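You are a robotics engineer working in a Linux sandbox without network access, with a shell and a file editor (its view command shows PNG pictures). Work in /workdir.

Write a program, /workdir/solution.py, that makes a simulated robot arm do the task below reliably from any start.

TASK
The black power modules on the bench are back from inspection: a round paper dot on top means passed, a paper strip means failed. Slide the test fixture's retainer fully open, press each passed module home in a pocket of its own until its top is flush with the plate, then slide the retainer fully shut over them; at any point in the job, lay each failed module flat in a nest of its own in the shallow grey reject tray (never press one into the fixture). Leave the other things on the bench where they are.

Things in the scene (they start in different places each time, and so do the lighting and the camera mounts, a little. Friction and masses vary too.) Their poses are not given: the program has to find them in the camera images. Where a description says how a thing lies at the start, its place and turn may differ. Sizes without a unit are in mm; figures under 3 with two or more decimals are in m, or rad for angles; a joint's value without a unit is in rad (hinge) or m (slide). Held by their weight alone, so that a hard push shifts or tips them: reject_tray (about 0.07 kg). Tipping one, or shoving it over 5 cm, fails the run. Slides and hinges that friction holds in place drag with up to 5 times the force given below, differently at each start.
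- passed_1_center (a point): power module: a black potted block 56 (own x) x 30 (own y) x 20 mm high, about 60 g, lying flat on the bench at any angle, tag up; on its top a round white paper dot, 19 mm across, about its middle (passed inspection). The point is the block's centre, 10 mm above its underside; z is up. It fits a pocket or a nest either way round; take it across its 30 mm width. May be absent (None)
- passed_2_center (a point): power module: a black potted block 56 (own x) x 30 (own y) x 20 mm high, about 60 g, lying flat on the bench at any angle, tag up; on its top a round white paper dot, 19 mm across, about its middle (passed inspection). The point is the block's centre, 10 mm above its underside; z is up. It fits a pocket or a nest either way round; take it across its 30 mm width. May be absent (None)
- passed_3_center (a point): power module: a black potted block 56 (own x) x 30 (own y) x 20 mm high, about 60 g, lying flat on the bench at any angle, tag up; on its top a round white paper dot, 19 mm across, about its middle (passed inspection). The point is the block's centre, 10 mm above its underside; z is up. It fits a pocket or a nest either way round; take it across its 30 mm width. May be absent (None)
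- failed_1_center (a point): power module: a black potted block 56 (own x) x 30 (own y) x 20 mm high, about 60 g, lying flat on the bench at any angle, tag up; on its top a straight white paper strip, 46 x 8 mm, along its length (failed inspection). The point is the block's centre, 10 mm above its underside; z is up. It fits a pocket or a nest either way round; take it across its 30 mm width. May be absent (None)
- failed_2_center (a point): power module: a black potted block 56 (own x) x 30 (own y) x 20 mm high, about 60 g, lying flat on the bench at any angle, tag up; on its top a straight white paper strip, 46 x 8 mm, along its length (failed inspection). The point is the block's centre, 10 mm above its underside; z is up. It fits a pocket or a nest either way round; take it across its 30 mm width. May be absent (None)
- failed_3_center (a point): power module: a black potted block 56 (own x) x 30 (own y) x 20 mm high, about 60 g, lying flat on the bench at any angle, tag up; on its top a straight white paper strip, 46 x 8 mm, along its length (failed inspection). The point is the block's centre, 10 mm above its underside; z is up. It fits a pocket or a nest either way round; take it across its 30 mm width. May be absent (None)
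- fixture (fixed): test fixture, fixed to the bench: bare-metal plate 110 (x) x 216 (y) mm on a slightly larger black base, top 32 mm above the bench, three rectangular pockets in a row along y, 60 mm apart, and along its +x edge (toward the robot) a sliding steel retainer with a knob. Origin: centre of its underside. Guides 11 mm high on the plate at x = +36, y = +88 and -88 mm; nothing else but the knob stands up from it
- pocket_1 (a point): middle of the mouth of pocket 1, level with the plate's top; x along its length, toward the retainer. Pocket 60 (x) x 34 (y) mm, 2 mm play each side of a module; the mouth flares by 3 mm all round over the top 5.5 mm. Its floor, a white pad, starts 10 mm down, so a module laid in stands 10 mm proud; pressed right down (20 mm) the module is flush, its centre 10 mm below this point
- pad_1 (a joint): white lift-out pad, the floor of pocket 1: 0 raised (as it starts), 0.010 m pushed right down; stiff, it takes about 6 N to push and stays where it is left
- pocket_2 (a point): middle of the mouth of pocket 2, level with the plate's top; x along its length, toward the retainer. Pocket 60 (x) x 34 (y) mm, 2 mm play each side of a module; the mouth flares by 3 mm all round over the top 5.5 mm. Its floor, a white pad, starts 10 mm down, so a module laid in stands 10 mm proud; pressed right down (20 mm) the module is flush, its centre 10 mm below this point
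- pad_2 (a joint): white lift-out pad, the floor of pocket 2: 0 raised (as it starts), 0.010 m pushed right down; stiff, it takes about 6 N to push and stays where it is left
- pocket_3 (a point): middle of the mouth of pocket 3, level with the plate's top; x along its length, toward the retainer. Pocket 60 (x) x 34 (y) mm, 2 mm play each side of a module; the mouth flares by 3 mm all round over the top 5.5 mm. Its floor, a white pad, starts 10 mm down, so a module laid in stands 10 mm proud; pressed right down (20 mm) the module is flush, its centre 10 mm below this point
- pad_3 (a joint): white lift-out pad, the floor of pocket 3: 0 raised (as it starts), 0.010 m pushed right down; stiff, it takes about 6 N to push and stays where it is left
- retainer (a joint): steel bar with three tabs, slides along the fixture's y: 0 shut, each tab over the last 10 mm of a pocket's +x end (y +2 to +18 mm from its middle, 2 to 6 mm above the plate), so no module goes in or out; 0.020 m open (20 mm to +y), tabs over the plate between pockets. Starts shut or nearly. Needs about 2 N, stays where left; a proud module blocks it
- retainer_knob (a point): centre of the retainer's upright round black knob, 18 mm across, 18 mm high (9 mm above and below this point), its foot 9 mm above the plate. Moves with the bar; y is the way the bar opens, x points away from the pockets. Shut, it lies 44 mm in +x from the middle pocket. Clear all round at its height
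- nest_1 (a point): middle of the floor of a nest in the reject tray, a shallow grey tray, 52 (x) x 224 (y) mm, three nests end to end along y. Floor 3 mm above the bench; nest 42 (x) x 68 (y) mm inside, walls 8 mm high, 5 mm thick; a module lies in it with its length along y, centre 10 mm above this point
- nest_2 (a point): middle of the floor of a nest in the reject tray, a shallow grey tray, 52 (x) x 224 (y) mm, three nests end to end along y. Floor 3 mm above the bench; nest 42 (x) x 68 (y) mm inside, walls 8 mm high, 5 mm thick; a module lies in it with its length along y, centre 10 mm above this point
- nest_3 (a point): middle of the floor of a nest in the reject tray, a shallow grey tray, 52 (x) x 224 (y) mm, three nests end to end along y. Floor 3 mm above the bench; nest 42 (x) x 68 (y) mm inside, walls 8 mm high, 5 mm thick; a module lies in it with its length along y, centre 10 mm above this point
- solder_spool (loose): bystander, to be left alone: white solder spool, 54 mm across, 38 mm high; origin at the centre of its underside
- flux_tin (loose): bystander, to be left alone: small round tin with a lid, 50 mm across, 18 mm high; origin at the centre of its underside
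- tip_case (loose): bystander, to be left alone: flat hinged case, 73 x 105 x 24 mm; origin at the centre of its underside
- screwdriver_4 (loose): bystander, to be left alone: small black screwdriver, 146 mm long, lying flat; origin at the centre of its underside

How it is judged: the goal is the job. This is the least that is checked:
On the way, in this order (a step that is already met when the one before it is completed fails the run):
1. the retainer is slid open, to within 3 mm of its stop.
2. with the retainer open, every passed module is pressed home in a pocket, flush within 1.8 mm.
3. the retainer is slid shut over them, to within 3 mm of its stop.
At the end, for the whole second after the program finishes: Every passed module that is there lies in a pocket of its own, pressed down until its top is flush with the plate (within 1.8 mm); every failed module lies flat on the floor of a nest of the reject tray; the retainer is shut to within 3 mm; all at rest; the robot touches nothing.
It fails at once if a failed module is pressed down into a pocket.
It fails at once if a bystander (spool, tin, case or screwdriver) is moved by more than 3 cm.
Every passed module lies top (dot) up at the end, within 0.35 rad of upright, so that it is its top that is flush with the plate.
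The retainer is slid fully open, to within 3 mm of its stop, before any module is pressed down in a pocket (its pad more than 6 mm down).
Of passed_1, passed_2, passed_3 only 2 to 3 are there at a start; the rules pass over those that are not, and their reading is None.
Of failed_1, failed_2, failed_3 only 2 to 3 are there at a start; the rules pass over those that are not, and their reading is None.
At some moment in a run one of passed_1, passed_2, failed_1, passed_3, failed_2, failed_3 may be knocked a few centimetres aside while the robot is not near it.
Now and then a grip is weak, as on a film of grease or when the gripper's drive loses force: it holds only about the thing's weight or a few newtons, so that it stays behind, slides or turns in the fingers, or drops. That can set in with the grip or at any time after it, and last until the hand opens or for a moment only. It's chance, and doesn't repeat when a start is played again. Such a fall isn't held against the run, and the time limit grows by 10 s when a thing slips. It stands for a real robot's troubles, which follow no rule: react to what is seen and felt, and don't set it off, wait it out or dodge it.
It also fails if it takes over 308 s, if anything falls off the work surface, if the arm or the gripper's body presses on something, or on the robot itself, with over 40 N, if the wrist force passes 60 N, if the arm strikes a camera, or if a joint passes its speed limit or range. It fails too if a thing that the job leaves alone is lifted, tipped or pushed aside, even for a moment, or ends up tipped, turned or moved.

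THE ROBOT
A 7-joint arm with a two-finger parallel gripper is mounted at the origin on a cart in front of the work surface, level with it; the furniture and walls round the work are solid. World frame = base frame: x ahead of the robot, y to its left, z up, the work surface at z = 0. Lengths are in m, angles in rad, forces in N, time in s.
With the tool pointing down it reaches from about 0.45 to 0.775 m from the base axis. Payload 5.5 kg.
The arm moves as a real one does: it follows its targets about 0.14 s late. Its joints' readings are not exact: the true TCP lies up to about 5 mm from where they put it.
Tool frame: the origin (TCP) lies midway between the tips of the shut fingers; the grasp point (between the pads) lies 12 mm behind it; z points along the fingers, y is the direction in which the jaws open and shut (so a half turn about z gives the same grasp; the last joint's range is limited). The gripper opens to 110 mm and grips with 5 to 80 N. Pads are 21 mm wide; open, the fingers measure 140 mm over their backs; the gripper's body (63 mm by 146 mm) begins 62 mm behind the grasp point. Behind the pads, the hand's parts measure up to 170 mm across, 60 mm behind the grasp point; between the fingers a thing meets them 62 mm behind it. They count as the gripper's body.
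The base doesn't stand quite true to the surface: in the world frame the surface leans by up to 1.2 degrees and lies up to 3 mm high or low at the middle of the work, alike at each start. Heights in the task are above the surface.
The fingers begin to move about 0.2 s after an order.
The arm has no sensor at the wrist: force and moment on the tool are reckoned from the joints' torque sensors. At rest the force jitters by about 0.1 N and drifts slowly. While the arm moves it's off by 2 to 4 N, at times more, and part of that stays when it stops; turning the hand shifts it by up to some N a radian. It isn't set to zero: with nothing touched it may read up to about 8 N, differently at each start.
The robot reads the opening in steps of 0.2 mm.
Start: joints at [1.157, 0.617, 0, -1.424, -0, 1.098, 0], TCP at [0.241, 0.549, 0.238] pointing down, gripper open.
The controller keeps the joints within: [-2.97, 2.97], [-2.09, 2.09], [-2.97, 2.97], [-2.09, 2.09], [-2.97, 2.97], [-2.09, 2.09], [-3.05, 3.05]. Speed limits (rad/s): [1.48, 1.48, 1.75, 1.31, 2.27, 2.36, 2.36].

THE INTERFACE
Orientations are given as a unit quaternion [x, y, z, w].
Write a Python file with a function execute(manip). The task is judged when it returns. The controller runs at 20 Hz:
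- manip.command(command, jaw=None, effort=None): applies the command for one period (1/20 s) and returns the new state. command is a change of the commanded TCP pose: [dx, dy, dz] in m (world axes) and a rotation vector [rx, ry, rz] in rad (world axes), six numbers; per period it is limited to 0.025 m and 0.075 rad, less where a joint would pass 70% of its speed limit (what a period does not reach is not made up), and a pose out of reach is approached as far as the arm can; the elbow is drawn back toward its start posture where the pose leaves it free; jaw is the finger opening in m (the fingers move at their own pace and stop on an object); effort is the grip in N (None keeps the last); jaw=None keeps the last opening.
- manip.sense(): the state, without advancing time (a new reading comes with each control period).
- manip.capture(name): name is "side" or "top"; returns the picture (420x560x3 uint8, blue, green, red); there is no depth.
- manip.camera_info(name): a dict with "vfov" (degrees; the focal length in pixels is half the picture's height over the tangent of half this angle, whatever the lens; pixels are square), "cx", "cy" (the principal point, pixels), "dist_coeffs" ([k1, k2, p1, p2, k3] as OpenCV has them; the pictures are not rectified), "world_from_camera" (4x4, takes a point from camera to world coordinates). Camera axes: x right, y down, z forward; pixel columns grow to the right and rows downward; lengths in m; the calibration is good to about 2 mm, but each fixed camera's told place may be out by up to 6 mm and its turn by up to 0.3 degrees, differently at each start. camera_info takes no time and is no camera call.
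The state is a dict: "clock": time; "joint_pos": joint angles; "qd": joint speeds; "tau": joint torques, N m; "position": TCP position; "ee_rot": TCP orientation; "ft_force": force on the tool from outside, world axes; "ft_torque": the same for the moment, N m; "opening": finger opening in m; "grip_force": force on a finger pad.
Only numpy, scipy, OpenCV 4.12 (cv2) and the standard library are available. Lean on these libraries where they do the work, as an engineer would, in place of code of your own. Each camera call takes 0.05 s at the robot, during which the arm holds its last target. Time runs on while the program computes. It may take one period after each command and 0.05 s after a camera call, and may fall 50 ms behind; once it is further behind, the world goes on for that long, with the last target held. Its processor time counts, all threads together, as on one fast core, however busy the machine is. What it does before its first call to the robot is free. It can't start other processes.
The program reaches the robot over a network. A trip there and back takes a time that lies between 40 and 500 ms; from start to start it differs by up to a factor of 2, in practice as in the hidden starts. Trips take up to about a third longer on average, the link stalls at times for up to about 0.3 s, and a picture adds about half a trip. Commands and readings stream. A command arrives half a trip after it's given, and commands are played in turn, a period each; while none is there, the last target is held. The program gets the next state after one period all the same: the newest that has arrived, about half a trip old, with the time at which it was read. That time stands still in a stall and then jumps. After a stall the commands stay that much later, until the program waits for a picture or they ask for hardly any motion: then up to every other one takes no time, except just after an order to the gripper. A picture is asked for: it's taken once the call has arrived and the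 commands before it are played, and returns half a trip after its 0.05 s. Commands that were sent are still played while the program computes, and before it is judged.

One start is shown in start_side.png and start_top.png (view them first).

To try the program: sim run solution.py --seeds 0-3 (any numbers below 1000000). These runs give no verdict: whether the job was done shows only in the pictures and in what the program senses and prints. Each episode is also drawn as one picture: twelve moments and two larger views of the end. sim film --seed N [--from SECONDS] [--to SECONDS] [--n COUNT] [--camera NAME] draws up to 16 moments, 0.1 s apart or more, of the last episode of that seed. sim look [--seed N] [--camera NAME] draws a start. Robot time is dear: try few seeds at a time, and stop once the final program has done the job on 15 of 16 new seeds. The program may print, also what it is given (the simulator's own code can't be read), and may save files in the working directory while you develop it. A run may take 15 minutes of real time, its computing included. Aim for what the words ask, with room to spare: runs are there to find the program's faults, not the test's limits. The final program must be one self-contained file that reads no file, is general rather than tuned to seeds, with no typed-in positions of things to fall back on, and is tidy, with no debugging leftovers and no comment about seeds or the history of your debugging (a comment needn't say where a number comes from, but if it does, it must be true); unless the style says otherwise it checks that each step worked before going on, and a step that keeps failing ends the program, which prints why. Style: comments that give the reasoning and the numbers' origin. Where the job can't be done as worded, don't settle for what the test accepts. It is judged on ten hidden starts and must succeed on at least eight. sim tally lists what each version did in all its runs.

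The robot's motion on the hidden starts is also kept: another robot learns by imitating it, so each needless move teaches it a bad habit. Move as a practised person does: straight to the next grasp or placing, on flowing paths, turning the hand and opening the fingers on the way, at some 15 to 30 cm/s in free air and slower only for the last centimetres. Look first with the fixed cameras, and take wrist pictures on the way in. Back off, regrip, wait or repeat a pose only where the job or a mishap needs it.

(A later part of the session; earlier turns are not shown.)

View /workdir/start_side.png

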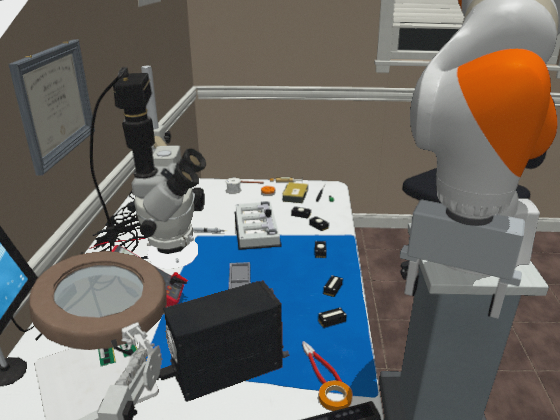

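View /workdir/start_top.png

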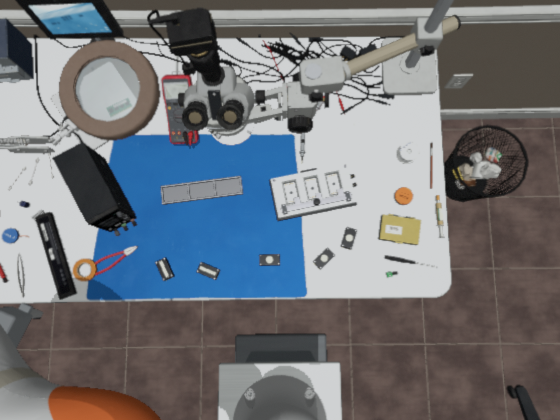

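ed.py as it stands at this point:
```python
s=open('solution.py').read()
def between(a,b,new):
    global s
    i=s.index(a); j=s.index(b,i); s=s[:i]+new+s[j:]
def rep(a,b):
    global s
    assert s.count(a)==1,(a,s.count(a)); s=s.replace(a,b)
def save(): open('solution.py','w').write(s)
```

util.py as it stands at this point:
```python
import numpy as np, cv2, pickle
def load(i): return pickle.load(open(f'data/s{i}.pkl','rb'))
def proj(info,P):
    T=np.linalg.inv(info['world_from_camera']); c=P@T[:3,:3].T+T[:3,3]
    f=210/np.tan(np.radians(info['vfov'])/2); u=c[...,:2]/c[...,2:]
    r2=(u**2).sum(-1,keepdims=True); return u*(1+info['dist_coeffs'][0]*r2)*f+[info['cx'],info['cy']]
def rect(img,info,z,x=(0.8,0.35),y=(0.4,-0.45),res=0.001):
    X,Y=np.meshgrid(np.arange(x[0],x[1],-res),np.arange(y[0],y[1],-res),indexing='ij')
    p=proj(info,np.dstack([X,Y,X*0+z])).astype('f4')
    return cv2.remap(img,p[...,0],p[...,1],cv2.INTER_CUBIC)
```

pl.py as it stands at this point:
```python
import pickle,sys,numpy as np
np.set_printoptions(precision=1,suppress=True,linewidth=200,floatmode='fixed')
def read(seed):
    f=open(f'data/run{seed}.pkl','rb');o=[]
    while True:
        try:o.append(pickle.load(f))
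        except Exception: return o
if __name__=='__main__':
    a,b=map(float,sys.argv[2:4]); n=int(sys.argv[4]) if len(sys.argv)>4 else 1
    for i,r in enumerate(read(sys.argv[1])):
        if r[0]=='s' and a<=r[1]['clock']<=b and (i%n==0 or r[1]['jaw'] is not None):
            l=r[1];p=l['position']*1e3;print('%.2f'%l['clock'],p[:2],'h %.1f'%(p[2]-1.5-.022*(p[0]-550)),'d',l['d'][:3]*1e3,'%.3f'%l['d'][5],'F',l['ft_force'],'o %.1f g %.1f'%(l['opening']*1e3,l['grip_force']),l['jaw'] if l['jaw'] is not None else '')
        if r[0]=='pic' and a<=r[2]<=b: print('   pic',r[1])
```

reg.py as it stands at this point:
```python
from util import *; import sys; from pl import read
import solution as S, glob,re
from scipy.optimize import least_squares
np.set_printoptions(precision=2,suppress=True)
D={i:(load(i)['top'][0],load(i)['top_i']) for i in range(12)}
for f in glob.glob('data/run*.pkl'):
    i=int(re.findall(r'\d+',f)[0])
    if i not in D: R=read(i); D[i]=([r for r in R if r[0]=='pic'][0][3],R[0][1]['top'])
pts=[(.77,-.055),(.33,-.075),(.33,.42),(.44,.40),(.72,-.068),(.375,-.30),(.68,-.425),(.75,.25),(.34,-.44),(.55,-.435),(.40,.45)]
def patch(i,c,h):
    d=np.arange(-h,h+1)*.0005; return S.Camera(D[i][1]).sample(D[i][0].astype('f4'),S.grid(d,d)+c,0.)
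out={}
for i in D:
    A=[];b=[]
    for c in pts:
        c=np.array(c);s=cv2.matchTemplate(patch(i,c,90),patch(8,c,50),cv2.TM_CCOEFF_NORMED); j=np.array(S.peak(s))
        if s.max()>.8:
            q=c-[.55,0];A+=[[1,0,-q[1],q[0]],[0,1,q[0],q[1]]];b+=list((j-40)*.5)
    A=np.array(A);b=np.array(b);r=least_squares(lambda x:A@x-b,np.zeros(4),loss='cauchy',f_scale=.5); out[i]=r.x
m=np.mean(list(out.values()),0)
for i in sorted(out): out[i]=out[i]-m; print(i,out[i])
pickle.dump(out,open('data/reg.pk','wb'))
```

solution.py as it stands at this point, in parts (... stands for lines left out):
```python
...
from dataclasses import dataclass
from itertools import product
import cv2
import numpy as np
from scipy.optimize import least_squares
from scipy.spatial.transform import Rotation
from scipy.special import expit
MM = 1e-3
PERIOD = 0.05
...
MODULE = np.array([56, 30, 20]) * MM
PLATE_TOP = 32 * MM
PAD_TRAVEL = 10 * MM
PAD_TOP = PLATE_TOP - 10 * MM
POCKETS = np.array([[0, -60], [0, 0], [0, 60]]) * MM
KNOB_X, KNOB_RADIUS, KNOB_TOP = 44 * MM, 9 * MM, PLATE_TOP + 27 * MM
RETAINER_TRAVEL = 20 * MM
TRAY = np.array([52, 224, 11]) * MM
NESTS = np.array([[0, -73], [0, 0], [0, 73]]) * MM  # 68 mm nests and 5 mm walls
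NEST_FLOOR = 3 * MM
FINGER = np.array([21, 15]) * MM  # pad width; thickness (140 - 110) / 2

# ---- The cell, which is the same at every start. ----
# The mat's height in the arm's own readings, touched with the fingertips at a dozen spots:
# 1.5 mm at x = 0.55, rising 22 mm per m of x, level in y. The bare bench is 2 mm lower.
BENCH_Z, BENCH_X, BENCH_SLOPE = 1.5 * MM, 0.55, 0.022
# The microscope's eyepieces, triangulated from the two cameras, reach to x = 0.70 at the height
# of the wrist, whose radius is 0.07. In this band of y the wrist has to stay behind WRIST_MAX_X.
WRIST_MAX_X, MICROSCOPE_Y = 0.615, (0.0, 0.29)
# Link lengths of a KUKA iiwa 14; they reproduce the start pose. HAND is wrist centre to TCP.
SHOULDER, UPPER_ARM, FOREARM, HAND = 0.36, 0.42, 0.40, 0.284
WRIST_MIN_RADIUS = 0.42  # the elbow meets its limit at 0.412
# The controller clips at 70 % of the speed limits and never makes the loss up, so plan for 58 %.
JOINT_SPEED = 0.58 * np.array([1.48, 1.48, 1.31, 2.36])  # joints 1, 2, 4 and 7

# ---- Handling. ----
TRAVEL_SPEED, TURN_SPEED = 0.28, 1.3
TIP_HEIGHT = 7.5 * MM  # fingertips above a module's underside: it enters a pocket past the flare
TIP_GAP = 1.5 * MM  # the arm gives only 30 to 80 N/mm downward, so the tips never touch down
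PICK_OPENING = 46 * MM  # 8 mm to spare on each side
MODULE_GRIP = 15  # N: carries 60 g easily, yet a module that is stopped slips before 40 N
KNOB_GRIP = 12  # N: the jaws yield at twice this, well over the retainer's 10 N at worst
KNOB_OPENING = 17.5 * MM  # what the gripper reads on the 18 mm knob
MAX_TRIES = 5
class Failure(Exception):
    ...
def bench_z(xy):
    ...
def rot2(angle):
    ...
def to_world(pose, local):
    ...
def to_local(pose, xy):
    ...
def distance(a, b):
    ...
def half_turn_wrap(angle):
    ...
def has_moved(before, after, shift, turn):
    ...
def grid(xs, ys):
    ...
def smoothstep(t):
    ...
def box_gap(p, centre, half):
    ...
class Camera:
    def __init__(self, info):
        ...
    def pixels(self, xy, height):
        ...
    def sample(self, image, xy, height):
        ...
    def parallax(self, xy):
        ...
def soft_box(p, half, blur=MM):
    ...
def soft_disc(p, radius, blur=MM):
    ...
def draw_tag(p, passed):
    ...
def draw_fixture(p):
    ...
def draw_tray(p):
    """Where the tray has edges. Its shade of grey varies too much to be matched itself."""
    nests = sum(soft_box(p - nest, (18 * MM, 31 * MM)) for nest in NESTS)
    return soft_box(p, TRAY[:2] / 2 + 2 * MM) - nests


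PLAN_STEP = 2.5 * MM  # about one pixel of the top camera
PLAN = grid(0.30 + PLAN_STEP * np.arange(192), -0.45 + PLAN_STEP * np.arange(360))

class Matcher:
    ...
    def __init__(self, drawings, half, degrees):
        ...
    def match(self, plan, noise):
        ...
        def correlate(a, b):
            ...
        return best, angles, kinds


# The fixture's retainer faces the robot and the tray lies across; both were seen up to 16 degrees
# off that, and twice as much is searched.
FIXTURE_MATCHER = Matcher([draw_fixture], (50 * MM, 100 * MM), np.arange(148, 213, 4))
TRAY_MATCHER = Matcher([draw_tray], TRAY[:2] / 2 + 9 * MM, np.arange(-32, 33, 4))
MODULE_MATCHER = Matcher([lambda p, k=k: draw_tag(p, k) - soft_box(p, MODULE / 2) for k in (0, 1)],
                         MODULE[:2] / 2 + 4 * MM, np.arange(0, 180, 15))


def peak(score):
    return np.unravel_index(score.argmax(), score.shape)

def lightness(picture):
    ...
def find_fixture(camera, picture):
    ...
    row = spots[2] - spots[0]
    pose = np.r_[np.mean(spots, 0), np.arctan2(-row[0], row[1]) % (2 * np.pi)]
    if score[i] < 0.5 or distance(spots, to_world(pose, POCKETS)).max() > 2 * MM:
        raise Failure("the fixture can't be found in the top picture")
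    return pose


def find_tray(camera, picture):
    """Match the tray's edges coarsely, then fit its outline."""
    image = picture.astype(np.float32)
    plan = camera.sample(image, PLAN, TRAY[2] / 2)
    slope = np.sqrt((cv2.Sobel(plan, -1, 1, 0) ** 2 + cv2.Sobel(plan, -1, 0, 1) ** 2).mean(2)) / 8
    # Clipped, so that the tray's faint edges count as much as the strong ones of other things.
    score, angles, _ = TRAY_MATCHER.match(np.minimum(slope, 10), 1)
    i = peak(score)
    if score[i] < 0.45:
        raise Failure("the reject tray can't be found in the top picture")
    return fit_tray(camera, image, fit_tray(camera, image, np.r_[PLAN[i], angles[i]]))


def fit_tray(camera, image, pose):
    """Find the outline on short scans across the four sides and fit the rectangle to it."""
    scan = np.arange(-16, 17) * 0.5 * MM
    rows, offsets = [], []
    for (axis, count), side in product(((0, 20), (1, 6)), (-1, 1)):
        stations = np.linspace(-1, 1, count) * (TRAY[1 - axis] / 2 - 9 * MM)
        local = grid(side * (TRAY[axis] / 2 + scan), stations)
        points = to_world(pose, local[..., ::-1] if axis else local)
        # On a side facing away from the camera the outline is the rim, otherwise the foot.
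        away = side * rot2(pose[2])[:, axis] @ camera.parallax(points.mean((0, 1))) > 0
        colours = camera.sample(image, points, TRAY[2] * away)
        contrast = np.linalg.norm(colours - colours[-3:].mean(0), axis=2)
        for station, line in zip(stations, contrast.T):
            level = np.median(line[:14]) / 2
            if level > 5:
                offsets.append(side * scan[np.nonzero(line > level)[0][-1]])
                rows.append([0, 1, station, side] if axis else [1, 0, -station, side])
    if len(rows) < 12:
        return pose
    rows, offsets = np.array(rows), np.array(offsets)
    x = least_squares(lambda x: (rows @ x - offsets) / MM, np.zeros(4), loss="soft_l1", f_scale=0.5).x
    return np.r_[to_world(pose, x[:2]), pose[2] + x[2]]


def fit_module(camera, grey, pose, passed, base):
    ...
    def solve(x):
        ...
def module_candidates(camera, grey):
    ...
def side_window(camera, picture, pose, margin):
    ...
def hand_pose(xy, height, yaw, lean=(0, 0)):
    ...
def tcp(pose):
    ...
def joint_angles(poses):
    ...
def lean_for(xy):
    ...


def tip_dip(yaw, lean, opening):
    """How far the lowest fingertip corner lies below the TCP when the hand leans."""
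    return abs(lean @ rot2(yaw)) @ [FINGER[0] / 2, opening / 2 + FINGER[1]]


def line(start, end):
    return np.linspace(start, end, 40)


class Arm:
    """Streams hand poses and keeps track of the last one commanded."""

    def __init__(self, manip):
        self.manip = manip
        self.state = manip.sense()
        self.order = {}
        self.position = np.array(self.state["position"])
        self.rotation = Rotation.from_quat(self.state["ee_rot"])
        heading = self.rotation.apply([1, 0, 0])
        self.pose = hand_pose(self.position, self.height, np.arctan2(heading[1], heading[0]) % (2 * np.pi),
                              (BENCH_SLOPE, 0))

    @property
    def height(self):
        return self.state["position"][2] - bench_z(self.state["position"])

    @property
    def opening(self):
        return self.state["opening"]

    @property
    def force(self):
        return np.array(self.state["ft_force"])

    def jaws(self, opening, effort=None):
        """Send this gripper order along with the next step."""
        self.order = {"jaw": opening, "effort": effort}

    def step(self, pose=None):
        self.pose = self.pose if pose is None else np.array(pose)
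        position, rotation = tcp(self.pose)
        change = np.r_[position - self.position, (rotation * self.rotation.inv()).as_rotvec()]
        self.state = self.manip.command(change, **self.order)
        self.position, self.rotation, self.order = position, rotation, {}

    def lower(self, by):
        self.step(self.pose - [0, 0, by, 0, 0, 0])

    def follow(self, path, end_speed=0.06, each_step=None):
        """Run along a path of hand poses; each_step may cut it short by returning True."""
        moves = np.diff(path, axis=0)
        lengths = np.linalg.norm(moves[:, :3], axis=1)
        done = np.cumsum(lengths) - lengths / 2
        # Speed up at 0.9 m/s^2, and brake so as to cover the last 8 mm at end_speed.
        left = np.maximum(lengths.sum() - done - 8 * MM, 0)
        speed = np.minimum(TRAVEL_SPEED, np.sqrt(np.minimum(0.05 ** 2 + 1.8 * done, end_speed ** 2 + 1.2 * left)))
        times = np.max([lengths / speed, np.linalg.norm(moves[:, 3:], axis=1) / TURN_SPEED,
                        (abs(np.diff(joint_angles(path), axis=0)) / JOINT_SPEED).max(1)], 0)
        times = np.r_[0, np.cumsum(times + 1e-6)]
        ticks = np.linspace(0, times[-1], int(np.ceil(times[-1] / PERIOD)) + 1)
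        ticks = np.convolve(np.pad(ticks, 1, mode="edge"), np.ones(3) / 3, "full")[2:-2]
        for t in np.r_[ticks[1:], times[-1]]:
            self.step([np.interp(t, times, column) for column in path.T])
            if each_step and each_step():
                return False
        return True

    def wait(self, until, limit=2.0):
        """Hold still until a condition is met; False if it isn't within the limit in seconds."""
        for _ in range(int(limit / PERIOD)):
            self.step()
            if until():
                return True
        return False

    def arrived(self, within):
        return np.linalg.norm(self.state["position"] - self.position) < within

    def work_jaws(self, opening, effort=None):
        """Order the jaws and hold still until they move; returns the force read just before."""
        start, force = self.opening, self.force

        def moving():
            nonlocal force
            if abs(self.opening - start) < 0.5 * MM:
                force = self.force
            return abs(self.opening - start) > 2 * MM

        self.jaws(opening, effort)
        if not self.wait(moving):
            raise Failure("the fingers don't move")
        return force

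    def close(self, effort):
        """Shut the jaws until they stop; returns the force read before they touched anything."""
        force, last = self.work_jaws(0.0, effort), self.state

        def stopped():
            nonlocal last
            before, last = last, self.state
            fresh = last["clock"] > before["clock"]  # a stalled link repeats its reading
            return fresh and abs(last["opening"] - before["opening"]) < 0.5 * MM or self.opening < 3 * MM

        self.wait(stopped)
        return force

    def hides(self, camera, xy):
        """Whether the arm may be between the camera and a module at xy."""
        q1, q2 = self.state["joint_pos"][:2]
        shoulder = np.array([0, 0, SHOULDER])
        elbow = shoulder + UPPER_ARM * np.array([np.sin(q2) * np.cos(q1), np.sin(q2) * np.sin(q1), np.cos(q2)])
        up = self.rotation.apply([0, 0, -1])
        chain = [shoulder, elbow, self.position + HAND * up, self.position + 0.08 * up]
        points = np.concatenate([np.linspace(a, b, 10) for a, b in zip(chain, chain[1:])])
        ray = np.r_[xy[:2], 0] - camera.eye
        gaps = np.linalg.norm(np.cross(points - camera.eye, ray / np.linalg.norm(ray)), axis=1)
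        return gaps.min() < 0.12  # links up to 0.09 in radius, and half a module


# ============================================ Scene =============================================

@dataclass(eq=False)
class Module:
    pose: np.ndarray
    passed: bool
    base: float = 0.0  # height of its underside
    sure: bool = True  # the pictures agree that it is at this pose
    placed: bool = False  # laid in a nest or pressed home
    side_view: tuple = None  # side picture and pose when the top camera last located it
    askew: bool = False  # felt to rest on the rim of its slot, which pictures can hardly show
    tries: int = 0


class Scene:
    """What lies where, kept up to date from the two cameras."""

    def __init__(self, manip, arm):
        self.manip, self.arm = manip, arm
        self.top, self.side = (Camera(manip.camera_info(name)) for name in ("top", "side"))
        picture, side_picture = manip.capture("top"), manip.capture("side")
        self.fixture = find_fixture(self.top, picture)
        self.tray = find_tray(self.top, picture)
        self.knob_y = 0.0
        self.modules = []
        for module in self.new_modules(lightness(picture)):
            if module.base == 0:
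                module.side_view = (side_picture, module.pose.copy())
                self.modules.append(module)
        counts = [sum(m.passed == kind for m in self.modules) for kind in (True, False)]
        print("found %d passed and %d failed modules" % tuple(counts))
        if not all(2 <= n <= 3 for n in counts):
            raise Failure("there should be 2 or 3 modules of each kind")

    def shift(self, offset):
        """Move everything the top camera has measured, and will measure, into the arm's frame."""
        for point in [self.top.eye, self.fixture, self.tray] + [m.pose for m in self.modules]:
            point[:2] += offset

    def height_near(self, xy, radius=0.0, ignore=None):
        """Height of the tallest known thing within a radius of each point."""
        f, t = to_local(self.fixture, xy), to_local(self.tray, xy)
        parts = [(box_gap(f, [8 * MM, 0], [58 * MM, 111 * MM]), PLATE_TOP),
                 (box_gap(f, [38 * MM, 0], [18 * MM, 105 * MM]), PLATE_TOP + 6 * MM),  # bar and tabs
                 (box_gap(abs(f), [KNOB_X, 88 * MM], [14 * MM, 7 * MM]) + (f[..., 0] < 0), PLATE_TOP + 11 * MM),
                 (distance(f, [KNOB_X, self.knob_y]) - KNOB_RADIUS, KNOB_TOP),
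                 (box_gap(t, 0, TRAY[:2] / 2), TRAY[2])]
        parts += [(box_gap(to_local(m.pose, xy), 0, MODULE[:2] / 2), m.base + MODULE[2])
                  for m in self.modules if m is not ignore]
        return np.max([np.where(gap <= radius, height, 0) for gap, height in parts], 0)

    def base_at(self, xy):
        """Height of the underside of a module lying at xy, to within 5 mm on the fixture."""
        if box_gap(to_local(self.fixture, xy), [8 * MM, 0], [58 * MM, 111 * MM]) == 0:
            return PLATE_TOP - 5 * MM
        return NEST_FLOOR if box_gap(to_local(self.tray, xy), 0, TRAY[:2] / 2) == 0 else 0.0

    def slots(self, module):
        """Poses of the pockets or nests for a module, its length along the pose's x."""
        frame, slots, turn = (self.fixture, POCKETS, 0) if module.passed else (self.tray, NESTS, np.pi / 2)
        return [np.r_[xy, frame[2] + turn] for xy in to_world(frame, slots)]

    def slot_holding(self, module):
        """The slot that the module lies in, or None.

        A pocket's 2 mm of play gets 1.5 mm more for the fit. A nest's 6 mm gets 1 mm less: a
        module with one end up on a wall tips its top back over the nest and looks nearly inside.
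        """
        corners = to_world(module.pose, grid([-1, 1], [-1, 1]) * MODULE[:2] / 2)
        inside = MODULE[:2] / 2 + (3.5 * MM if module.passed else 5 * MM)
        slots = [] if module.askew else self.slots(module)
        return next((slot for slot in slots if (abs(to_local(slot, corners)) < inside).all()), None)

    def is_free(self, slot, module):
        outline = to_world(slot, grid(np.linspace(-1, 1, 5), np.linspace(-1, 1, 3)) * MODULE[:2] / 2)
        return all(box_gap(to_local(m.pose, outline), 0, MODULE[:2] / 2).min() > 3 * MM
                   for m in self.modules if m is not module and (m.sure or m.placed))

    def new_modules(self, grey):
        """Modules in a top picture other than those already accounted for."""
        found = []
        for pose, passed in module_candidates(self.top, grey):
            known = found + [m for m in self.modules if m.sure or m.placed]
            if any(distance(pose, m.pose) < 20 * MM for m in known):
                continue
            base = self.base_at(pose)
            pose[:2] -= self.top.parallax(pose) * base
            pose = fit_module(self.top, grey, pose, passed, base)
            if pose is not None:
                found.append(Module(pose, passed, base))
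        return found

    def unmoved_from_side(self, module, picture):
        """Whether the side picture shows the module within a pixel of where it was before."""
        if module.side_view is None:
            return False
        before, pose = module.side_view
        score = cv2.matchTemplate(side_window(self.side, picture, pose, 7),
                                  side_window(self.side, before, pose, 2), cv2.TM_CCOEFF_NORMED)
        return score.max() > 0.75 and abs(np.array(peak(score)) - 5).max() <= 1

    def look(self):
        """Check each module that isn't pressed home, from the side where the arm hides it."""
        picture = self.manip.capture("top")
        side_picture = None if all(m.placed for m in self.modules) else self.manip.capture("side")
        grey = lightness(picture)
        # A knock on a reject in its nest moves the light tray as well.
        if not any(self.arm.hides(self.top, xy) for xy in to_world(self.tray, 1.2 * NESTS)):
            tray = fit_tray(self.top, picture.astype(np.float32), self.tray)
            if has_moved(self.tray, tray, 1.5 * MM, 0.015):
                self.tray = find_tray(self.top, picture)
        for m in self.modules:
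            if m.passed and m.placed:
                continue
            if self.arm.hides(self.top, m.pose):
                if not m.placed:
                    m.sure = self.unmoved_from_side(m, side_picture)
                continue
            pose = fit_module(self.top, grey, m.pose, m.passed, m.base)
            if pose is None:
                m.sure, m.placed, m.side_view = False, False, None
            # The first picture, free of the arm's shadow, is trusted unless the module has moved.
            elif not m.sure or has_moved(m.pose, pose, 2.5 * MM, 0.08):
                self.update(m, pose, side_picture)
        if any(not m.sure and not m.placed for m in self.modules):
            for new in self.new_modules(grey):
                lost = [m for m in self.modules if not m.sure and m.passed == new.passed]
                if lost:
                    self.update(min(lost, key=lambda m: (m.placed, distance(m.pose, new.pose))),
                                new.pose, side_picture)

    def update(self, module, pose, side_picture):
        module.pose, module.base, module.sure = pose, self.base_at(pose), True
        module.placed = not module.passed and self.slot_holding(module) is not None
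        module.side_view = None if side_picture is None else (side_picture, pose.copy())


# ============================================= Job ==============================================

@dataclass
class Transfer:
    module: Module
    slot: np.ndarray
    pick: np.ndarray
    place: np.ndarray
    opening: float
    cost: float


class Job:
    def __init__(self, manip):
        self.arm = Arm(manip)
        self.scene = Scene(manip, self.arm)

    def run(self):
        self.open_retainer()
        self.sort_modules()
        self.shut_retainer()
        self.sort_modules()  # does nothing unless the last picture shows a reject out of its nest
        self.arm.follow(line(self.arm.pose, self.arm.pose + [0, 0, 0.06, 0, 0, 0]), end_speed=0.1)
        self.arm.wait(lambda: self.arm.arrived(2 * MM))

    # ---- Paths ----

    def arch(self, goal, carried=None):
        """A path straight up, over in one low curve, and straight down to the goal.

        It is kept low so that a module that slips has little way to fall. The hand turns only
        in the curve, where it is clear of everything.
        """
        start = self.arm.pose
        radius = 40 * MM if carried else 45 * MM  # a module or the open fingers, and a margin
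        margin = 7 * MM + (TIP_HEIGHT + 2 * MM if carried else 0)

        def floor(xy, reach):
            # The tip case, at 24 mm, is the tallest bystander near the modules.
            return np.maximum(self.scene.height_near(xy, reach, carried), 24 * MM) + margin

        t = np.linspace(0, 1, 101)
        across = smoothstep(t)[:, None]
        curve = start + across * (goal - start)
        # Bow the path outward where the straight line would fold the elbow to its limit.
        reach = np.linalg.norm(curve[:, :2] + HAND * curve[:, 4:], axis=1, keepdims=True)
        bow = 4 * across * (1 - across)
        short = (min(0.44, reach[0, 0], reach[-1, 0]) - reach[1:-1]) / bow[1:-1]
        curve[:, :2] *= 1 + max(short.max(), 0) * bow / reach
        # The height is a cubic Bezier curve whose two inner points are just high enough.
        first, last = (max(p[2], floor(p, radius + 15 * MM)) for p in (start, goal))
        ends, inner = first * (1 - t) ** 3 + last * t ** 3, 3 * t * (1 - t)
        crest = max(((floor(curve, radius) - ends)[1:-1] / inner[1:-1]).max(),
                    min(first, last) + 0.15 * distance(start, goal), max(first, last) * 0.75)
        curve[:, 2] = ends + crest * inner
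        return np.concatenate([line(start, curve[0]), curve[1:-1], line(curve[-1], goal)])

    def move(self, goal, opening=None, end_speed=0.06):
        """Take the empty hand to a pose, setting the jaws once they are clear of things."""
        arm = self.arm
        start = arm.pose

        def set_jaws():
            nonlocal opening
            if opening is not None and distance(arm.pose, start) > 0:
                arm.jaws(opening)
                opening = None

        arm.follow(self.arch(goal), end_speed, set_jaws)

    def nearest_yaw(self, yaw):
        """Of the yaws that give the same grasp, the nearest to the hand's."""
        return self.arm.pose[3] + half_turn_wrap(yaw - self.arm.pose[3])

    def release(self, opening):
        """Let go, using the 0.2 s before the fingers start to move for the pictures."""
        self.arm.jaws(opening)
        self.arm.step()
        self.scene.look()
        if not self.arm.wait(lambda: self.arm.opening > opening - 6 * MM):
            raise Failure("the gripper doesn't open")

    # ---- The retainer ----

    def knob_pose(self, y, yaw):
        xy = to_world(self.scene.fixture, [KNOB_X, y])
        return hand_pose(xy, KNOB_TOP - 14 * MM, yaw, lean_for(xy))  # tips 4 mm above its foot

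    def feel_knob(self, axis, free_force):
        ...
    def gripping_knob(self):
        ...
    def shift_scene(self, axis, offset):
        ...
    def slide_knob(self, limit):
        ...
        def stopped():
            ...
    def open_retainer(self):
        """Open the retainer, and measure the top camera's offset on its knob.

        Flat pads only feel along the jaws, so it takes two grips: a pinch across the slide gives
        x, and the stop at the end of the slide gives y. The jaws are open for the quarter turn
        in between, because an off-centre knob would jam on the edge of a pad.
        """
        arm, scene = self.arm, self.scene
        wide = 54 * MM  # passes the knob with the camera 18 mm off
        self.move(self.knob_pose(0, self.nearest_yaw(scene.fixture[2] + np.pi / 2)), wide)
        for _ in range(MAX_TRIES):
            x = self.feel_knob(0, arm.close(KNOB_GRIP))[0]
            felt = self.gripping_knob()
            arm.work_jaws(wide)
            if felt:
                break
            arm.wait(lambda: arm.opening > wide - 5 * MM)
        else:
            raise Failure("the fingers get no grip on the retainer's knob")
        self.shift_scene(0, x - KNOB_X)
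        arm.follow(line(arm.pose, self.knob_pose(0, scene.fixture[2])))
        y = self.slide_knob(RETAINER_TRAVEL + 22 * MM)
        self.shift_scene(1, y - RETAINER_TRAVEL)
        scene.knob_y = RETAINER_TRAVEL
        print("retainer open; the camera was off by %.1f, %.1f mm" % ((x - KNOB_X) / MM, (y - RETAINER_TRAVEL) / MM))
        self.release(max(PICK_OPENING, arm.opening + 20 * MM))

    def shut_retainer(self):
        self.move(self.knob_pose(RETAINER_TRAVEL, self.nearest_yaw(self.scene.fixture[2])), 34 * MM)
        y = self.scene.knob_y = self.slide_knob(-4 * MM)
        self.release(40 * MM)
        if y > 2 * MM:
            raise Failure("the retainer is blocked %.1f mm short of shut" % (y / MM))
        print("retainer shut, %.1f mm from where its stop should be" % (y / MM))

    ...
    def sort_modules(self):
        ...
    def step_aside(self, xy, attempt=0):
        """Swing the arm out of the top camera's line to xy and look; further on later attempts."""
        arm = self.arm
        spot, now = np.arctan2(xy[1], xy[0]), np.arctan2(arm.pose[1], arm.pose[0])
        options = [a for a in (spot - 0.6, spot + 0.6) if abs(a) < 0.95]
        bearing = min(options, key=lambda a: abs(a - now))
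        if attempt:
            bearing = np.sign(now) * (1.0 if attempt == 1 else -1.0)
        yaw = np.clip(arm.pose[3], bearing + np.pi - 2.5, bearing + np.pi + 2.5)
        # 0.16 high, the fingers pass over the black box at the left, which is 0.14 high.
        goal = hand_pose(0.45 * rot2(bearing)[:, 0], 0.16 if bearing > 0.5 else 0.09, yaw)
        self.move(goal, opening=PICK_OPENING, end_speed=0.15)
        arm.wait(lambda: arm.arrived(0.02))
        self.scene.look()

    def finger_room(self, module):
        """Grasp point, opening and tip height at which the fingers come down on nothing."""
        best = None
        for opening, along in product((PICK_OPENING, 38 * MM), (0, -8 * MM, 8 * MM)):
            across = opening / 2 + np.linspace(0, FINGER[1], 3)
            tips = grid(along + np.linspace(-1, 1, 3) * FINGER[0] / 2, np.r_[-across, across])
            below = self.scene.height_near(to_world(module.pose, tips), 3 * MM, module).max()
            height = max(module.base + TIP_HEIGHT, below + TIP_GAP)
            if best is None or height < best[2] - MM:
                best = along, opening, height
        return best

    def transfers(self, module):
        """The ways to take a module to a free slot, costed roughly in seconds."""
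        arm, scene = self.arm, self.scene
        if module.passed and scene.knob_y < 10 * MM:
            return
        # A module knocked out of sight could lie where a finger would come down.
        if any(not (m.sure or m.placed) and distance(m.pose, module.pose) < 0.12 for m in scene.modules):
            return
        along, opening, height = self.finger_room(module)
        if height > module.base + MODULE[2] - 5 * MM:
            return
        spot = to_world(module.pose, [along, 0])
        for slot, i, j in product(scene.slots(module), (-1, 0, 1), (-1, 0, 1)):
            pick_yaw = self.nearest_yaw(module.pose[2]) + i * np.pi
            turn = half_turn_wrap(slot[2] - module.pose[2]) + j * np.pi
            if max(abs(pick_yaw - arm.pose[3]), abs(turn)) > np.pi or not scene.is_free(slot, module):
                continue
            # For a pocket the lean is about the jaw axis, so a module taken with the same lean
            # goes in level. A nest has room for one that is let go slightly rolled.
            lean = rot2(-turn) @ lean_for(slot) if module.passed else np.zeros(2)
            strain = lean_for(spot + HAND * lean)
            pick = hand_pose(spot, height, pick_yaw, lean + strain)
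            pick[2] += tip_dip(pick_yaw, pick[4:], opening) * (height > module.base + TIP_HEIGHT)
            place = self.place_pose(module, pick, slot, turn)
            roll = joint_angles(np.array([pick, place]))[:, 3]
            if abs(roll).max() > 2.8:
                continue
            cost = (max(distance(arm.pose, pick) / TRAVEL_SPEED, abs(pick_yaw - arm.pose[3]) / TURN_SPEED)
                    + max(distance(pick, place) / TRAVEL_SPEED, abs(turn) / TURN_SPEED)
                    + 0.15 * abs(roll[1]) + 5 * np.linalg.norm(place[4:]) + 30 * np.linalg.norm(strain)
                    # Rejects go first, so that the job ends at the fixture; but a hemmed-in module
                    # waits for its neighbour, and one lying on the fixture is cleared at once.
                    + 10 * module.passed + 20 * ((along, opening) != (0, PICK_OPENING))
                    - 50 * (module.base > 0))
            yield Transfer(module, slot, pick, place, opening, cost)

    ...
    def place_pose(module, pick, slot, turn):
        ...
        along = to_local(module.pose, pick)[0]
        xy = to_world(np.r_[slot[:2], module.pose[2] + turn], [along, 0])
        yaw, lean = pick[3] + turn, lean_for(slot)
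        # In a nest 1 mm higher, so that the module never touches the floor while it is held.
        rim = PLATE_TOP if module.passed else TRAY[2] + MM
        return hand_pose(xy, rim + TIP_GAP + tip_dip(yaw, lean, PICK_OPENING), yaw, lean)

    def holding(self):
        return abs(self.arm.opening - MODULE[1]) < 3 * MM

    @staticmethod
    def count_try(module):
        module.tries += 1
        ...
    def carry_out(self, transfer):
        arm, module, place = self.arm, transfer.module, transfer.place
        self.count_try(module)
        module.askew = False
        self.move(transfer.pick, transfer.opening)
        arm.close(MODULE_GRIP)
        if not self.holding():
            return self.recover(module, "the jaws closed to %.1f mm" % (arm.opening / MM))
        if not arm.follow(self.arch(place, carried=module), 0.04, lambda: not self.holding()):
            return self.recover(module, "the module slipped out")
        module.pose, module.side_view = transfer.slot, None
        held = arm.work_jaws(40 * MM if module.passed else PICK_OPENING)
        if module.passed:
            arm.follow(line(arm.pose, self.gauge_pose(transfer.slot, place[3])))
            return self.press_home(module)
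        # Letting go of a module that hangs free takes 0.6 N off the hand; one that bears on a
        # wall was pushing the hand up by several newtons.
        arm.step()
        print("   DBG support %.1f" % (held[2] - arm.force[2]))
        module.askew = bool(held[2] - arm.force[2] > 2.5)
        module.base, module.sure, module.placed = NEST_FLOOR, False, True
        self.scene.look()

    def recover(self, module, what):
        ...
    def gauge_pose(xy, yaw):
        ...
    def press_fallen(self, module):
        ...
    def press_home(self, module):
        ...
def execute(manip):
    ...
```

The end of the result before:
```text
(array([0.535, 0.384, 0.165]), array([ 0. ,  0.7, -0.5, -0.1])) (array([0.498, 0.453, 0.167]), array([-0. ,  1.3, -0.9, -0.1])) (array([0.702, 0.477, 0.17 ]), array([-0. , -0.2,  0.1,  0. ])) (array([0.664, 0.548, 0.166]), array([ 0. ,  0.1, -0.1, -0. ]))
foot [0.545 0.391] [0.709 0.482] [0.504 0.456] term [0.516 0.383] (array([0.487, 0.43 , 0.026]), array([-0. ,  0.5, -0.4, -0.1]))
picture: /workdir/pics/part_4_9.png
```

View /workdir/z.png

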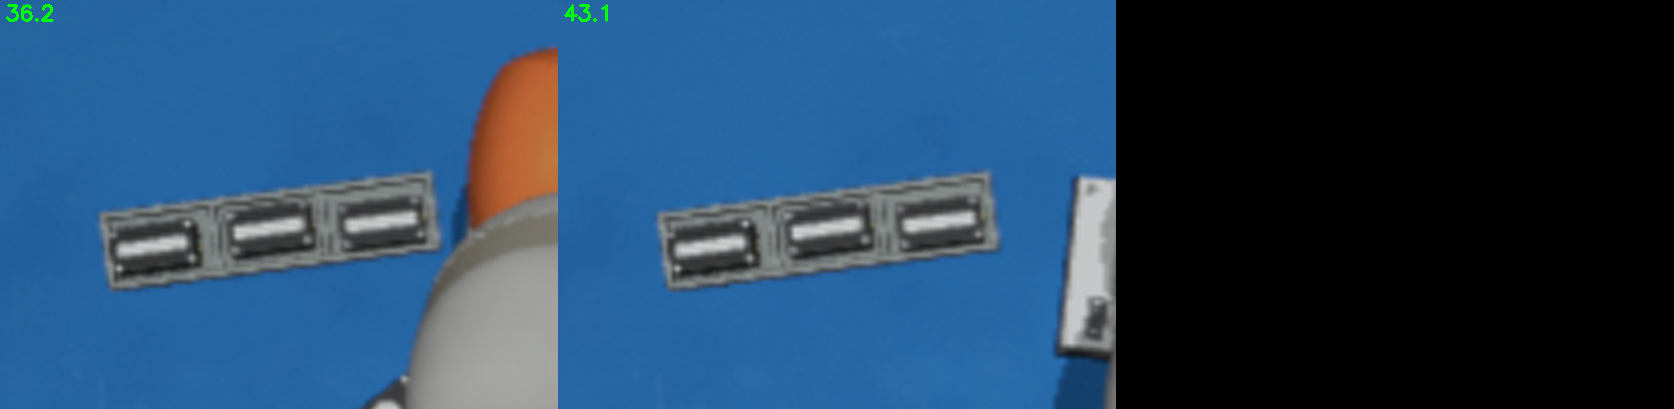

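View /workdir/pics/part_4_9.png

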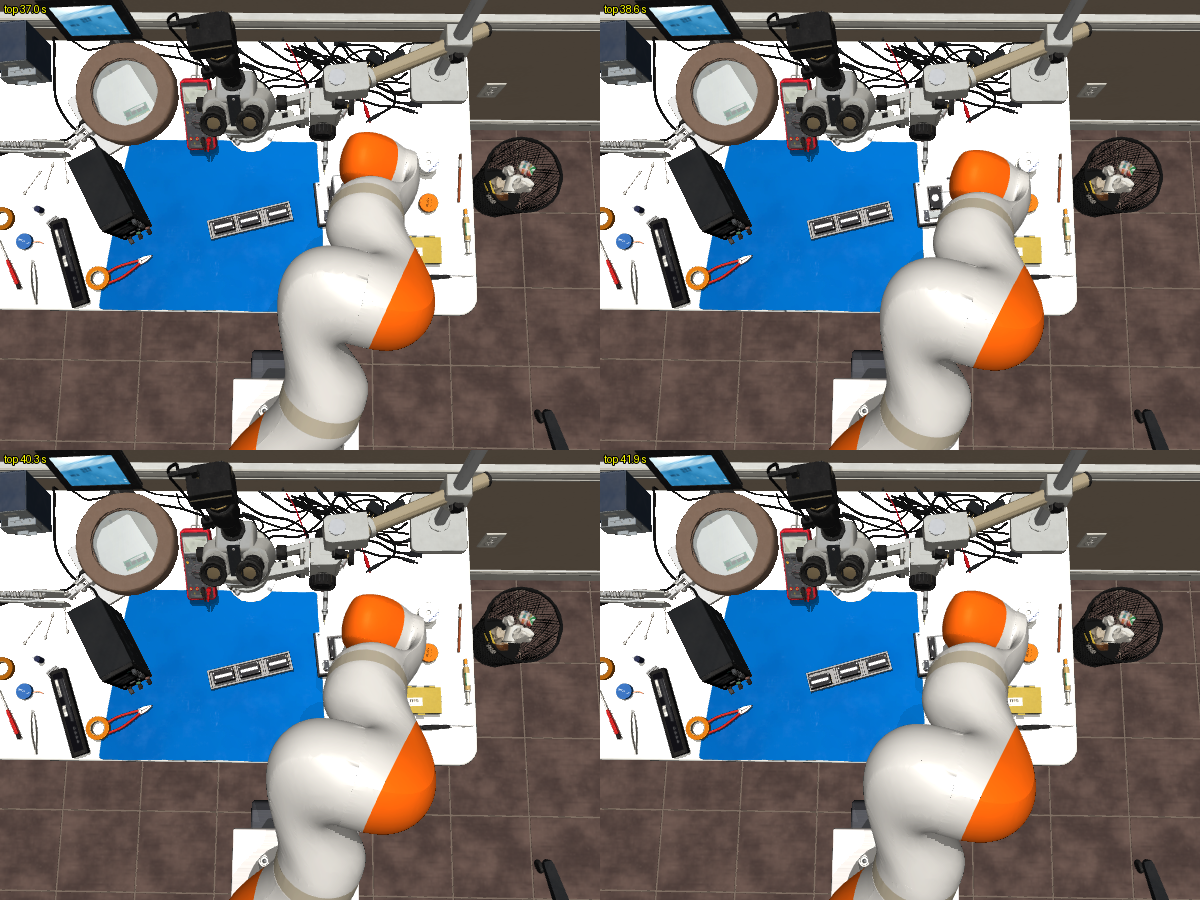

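```bash
cd /workdir; python3 - <<'E'
from ed import *
rep('''# Link lengths''','''# The power supply at the left, triangulated likewise: pose and half size, its knobs included.
SUPPLY, SUPPLY_HALF, SUPPLY_TOP = np.array([0.597, 0.464, 0.507]), np.array([0.101, 0.040]), 0.167
# Link lengths''')
rep('''FINGER = np''','''BODY, BODY_ABOVE_TIPS = np.array([63, 146]) * MM, 74 * MM
FINGER = np''')
rep('''    nests = sum(soft_box(p - nest, (18 * MM, 31 * MM)) for nest in NESTS)
    return soft_box(p, TRAY[:2] / 2 + 2 * MM) - nests
''','''    nests = sum(soft_box(p - nest, (18 * MM, 31 * MM)) for nest in NESTS)
    return soft_box(p, TRAY[:2] / 2 + 2 * MM) - nests


def draw_outline(p):
    return soft_box(p, TRAY[:2] / 2 + 2 * MM)
''')
rep('''

def draw_outline(p):
    return soft_box(p, TRAY[:2] / 2 + 2 * MM)
''','')
between("def find_tray(","def fit_tray(",'''def find_tray(camera, picture, near=None):
    """Match the tray's edges coarsely, then fit its outline; None if it isn't found.

    With its last pose given, only that neighbourhood is searched and the tray may be loaded.
    """
    image = picture.astype(np.float32)
    plan = camera.sample(image, PLAN, TRAY[2] / 2)
    slope = np.sqrt((cv2.Sobel(plan, -1, 1, 0) ** 2 + cv2.Sobel(plan, -1, 0, 1) ** 2).mean(2)) / 8
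    # Clipped, so that the tray's faint edges count as much as the strong ones of other things.
    score, angles, _ = (TRAY_MATCHER if near is None else LOADED_MATCHER).match(np.minimum(slope, 10), 1)
    if near is not None:
        score[distance(PLAN, near) > 0.05] = 0
    i = peak(score)
    if score[i] < 0.45:
        return None
    return fit_tray(camera, image, fit_tray(camera, image, np.r_[PLAN[i], angles[i]]))


''')
rep("MODULE_MATCHER = ","""LOADED_MATCHER = Matcher([lambda p: soft_box(p, TRAY[:2] / 2 + 2 * MM)], TRAY[:2] / 2 + 9 * MM,
                         np.arange(-32, 33, 4))
MODULE_MATCHER = """)
rep("level = np.median(line[:14]) / 2\n","level = min(np.median(line[:14]) / 2, 25)  # capped, or a black module would set it\n")
rep('''        self.knob_y = 0.0
''','''        if self.tray is None:
            raise Failure("the reject tray can't be found in the top picture")
        self.knob_y = 0.0
''')
between("        # A knock on a reject in its nest","        for m in self.modules:\n            if m.passed and",'''        self.follow_tray(picture)
''')
rep('''    def update(self, module''','''    def follow_tray(self, picture):
        """A knock on a reject in its nest moves the light tray as well."""
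        if any(self.arm.hides(self.top, xy) for xy in to_world(self.tray, 1.2 * NESTS)):
            return
        if has_moved(self.tray, fit_tray(self.top, picture.astype(np.float32), self.tray), 1.5 * MM, 0.015):
            tray = find_tray(self.top, picture, near=self.tray)
            if tray is not None and has_moved(self.tray, tray, 1.5 * MM, 0.015):
                self.tray = tray
                for m in self.modules:  # the rejects in it have to be seen afresh
                    m.sure = m.sure and (m.passed or not m.placed)

    def update(self, module''')
rep('''def line(start''','''def supply_gap(poses):
    """Gap in plan between the power supply and the lower edge of the hand's body."""
    edge = np.linspace(-1, 1, 15)
    rim = np.concatenate([grid(edge, [-1, 1]).reshape(-1, 2), grid([-1, 1], edge).reshape(-1, 2)]) * BODY / 2
    gaps = [box_gap(to_local(SUPPLY, rim @ rot2(p[3]).T + p[:2] + BODY_ABOVE_TIPS * p[4:]), 0, SUPPLY_HALF).min()
            if p[1] > 0.24 else np.inf for p in np.atleast_2d(poses)]
    return np.array(gaps)


def line(start''')
between("        def floor(xy, reach):","        t = np.linspace(0, 1, 101)",'''        def floor(poses, extra):
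            # The tip case, at 24 mm, is the tallest bystander near the modules.
            things = np.maximum(self.scene.height_near(poses, radius + extra, carried), 24 * MM) + margin
            over_supply = SUPPLY_TOP - BODY_ABOVE_TIPS + 20 * MM  # room for the hand to lean
            return np.maximum(things, over_supply * (supply_gap(poses) < 12 * MM + extra))

''')
rep("(max(p[2], floor(p, radius + 15 * MM)) for p in (start, goal))","(max(p[2], floor(p[None], 15 * MM)[0]) for p in (start, goal))")
rep("floor(curve, radius)","floor(curve, 0)")
between("        # 0.16 high, the fingers","        self.move(goal, opening=PICK","        goal = hand_pose(0.45 * rot2(bearing)[:, 0], 0.08, yaw)\n")
between("        spot = to_world(module.pose, [along, 0])","    def holding(",'''        spot, length = to_world(module.pose, [along, 0]), rot2(module.pose[2])[:, 0]
        # The hand may pitch about its jaw axis. A module picked and placed with the same pitch
        # stays level, which is how the hand keeps off the power supply and the microscope.
        picks = {}
        for pitch in np.arange(-5, 6) * 0.08:
            lean = pitch * length + lean_for(spot + HAND * pitch * length)
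            dip = tip_dip(module.pose[2], lean, opening)
            pick = hand_pose(spot, max(height, below + TIP_GAP + dip), module.pose[2], lean)
            if supply_gap(pick)[0] > 5 * MM:
                picks[pitch] = pick
        pitches = sorted(picks, key=abs)[:7]
        for slot in [s for s in scene.slots(module) if scene.is_free(s, module)]:
            for pitch, j in product(pitches, (-1, 0, 1)):
                turn = half_turn_wrap(slot[2] - module.pose[2]) + j * np.pi
                if abs(turn) > np.pi:
                    continue
                turned = rot2(turn) @ length
                xy = slot[:2] + along * turned
                # Any lean needed beyond the pitch tilts the module, which a nest forgives.
                tilt = lean_for(xy + HAND * pitch * turned)
                lean = pitch * turned + tilt
                # In a nest 1 mm higher, so that the module never touches the floor while held.
                rim = PLATE_TOP if module.passed else TRAY[2] + MM
                yaw = module.pose[2] + turn
                place = hand_pose(xy, rim + TIP_GAP + tip_dip(yaw, lean, PICK_OPENING), yaw, lean)
                if supply_gap(place)[0] < 5 * MM:
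                    continue
                awkward = (4 * abs(pitch) + 15 * np.linalg.norm(picks[pitch][4:] - pitch * length)
                           + (15 if module.passed else 5) * np.linalg.norm(tilt))
                # Rejects go first, so that the job ends at the fixture; but a hemmed-in module
                # waits for its neighbour, and one lying on the fixture or tray is cleared at once.
                order = 10 * module.passed + 20 * ((along, opening) != (0, PICK_OPENING)) - 50 * (module.base > 0)
                for i in (-1, 0, 1):
                    spin = np.array([0, 0, 0, self.nearest_yaw(module.pose[2]) + i * np.pi - module.pose[2], 0, 0])
                    stops = np.array([arm.pose, picks[pitch] + spin, place + spin])
                    roll = joint_angles(stops)[1:, 3]
                    legs = np.diff(stops, axis=0)
                    seconds = np.maximum(distance(legs, [0, 0]) / TRAVEL_SPEED, abs(legs[:, 3]) / TURN_SPEED).sum()
                    if abs(roll).max() < 2.8:  # the last joint ends at 3.05
                        yield Transfer(module, slot, stops[1], stops[2], opening,
                                       seconds + 0.15 * abs(roll[1]) + awkward + order)

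''')
rep("along, opening, height = self.finger_room(module)\n","along, opening, below = self.finger_room(module)\n        height = max(module.base + TIP_HEIGHT, below + TIP_GAP)\n")
between("    def finger_room(","    def transfers(",'''    def finger_room(self, module):
        """Grasp point along a module and opening with least in the fingers' way, and its height."""
        best = None
        for opening, along in product((PICK_OPENING, 38 * MM), (0, -8 * MM, 8 * MM)):
            across = opening / 2 + np.linspace(0, FINGER[1], 3)
            tips = grid(along + np.linspace(-1, 1, 3) * FINGER[0] / 2, np.r_[-across, across])
            below = self.scene.height_near(to_world(module.pose, tips), 3 * MM, module).max()
            if best is None or below < best[2] > module.base + TIP_HEIGHT + 2 * MM:
                best = along, opening, below
        return best

''')
rep('''            return self.recover(module, "the module slipped out")
''','''            # The jaws shut as the tips clear the top of a module that has stayed on the bench.
            stayed = distance(arm.state["position"], transfer.pick) < 3 * MM and arm.height < transfer.pick[2] + 25 * MM
            if stayed and module.tries == 1:
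                return print("the module stayed behind: taking it again")
            return self.recover(module, "the module slipped out")
''')
between("        self.sort_modules()  # does nothing","    # ---- Paths",'''        while True:
            self.arm.follow(line(self.arm.pose, self.arm.pose + [0, 0, 0.05, 0, 0, 0]), end_speed=0.1)
            self.scene.look()
            if all(m.placed and m.sure for m in self.scene.modules):
                return
            self.sort_modules()  # a reject has been knocked out of its nest

''')
rep('''        self.release(40 * MM)
''','''        self.arm.work_jaws(40 * MM)
''')
between("    def release(self","    # ---- The retainer","")
rep('''        self.release(max(PICK_OPENING, arm.opening + 20 * MM))
''','''        arm.jaws(max(PICK_OPENING, arm.opening + 20 * MM))
        arm.step()
        scene.look()
        if not arm.wait(lambda: not self.gripping_knob()):
            raise Failure("the fingers don't let go of the knob")
''')
save()
E
cat > tv2.py <<'E'
from util import *; import solution as S,glob,re; from pl import read
np.set_printoptions(precision=1,suppress=True,linewidth=200)
from scipy.spatial.transform import Rotation as Ro
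for f in sorted(glob.glob('data/run*.pkl')):
    sd=re.findall(r'\d+',f)[0]; R=read(sd); cam=S.Camera(R[0][1]['top']); tray=None; st=None; out=[]
    for r in R:
        if r[0]=='s': st=r[1]
        if r[0]=='pic' and r[1]=='top':
            if tray is None: tray=S.find_tray(cam,r[3]); continue
            a=S.Arm.__new__(S.Arm); a.state=st; a.position=st['position']; a.rotation=Ro.from_quat(st['ee_rot'])
            if any(a.hides(cam,xy) for xy in S.to_world(tray,1.2*S.NESTS)): continue
            t1=S.fit_tray(cam,r[3].astype('f4'),tray); t2=S.find_tray(cam,r[3],tray)
            out.append('%.0f:%s %s'%(r[2],(t1-tray)*1e3,None if t2 is None else (t2-tray)*1e3))
    print(sd,*out,sep='\n   ')
E
python3 tv2.py
```

```text
0
   6:[ 0.1 -0.3  0.4] None
   38:[ 0.2 -0.4  1.8] [ 0.2 -0.3  2.0]
   41:[0.1 0.2 1.8] [0.1 0.2 2.2]
1
   7:[0.0 0.0 0.8] None
   13:[-0.1 -0.0  0.2] None
   17:[0.0 0.0 0.7] None
   22:[-0.0  0.0  0.4] [-0.1  0.0  0.1]
   27:[ 0.0 -0.0  0.4] [-0.0  0.0  0.2]
   34:[ 0.0 -0.0  0.7] [-0.1  0.0  0.4]
   38:[-0.0 -0.0  0.8] [-0.1 -0.0  0.5]
10
   8:[-0.1  0.1 -0.7] None
   30:[  3.9  -0.0 -31.3] None
11
   7:[ 0.1  0.1 -0.5] None
   23:[ 0.1  0.1 -0.7] None
   29:[ 0.1  0.1 -0.5] None
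   38:[ 0.0 -0.1 -0.5] None
   42:[ 0.0  0.0 -0.3] None
2
   6:[-0.0 -0.1  0.4] None
   27:[ 0.1 -0.2 -0.7] [  0.7  -1.1 -14.9]
   40:[ 0.0 -0.2 -0.8] [  1.2  -1.0 -20.1]
   47:[-0.1 -0.3 -0.0] [-0.0 -0.8 -0.9]
   50:[-0.2 -0.1  2.3] [-0.1 -0.2 -0.1]
3
   6:[-0.0 -0.0  0.6] None
   12:[-0.0  0.0  0.2] None
   16:[-0.0 -0.0  0.2] None
   21:[-0.0  0.0  0.1] None
   28:[0.0 0.1 0.6] None
   30:[-0.0  0.0 -0.2] None
4
   7:[-0.0 -0.0 -0.3] None
5
   8:[-0.0  0.0 -0.4] None
   23:[ 0.0  0.0 -0.2] None
   29:[-0.0  0.0 -0.4] None
   32:[ 0.0 -0.0  0.2] None
6
   6:[-0.0 -0.1 -0.0] None
   12:[-0.0  0.1  0.5] None
   17:[-0.0  0.0 -0.8] None
   24:[-0.0  0.0 -0.5] None
   35:[-0.1 -0.0  0.3] None
   39:[-0.1  0.0  0.3] None
7
   8:[-0.0 -0.0 -0.4] None
   11:[-0.0 -0.0  0.2] None
   13:[-0.0  0.0 -0.2] None
   20:[ 0.0 -0.0 -0.3] None
   43:[ -2.9  -2.1 -51.1] [ -4.2  -2.0 -69.1]
8
   8:[ 0.1 -0.1 -0.7] None
   20:[ 0.0 -0.0 -0.9] None
   23:[ 0.1 -0.1 -1.0] None
   28:[ 0.0 -0.0 -0.8] None
9
   8:[-0.0  0.0 -0.8] None
   37:[-0.0  0.0 -0.7] [-0.0 -0.0  0.3]
   40:[-0.0  0.0 -0.8] [-0.1 -0.0 -0.6]
```

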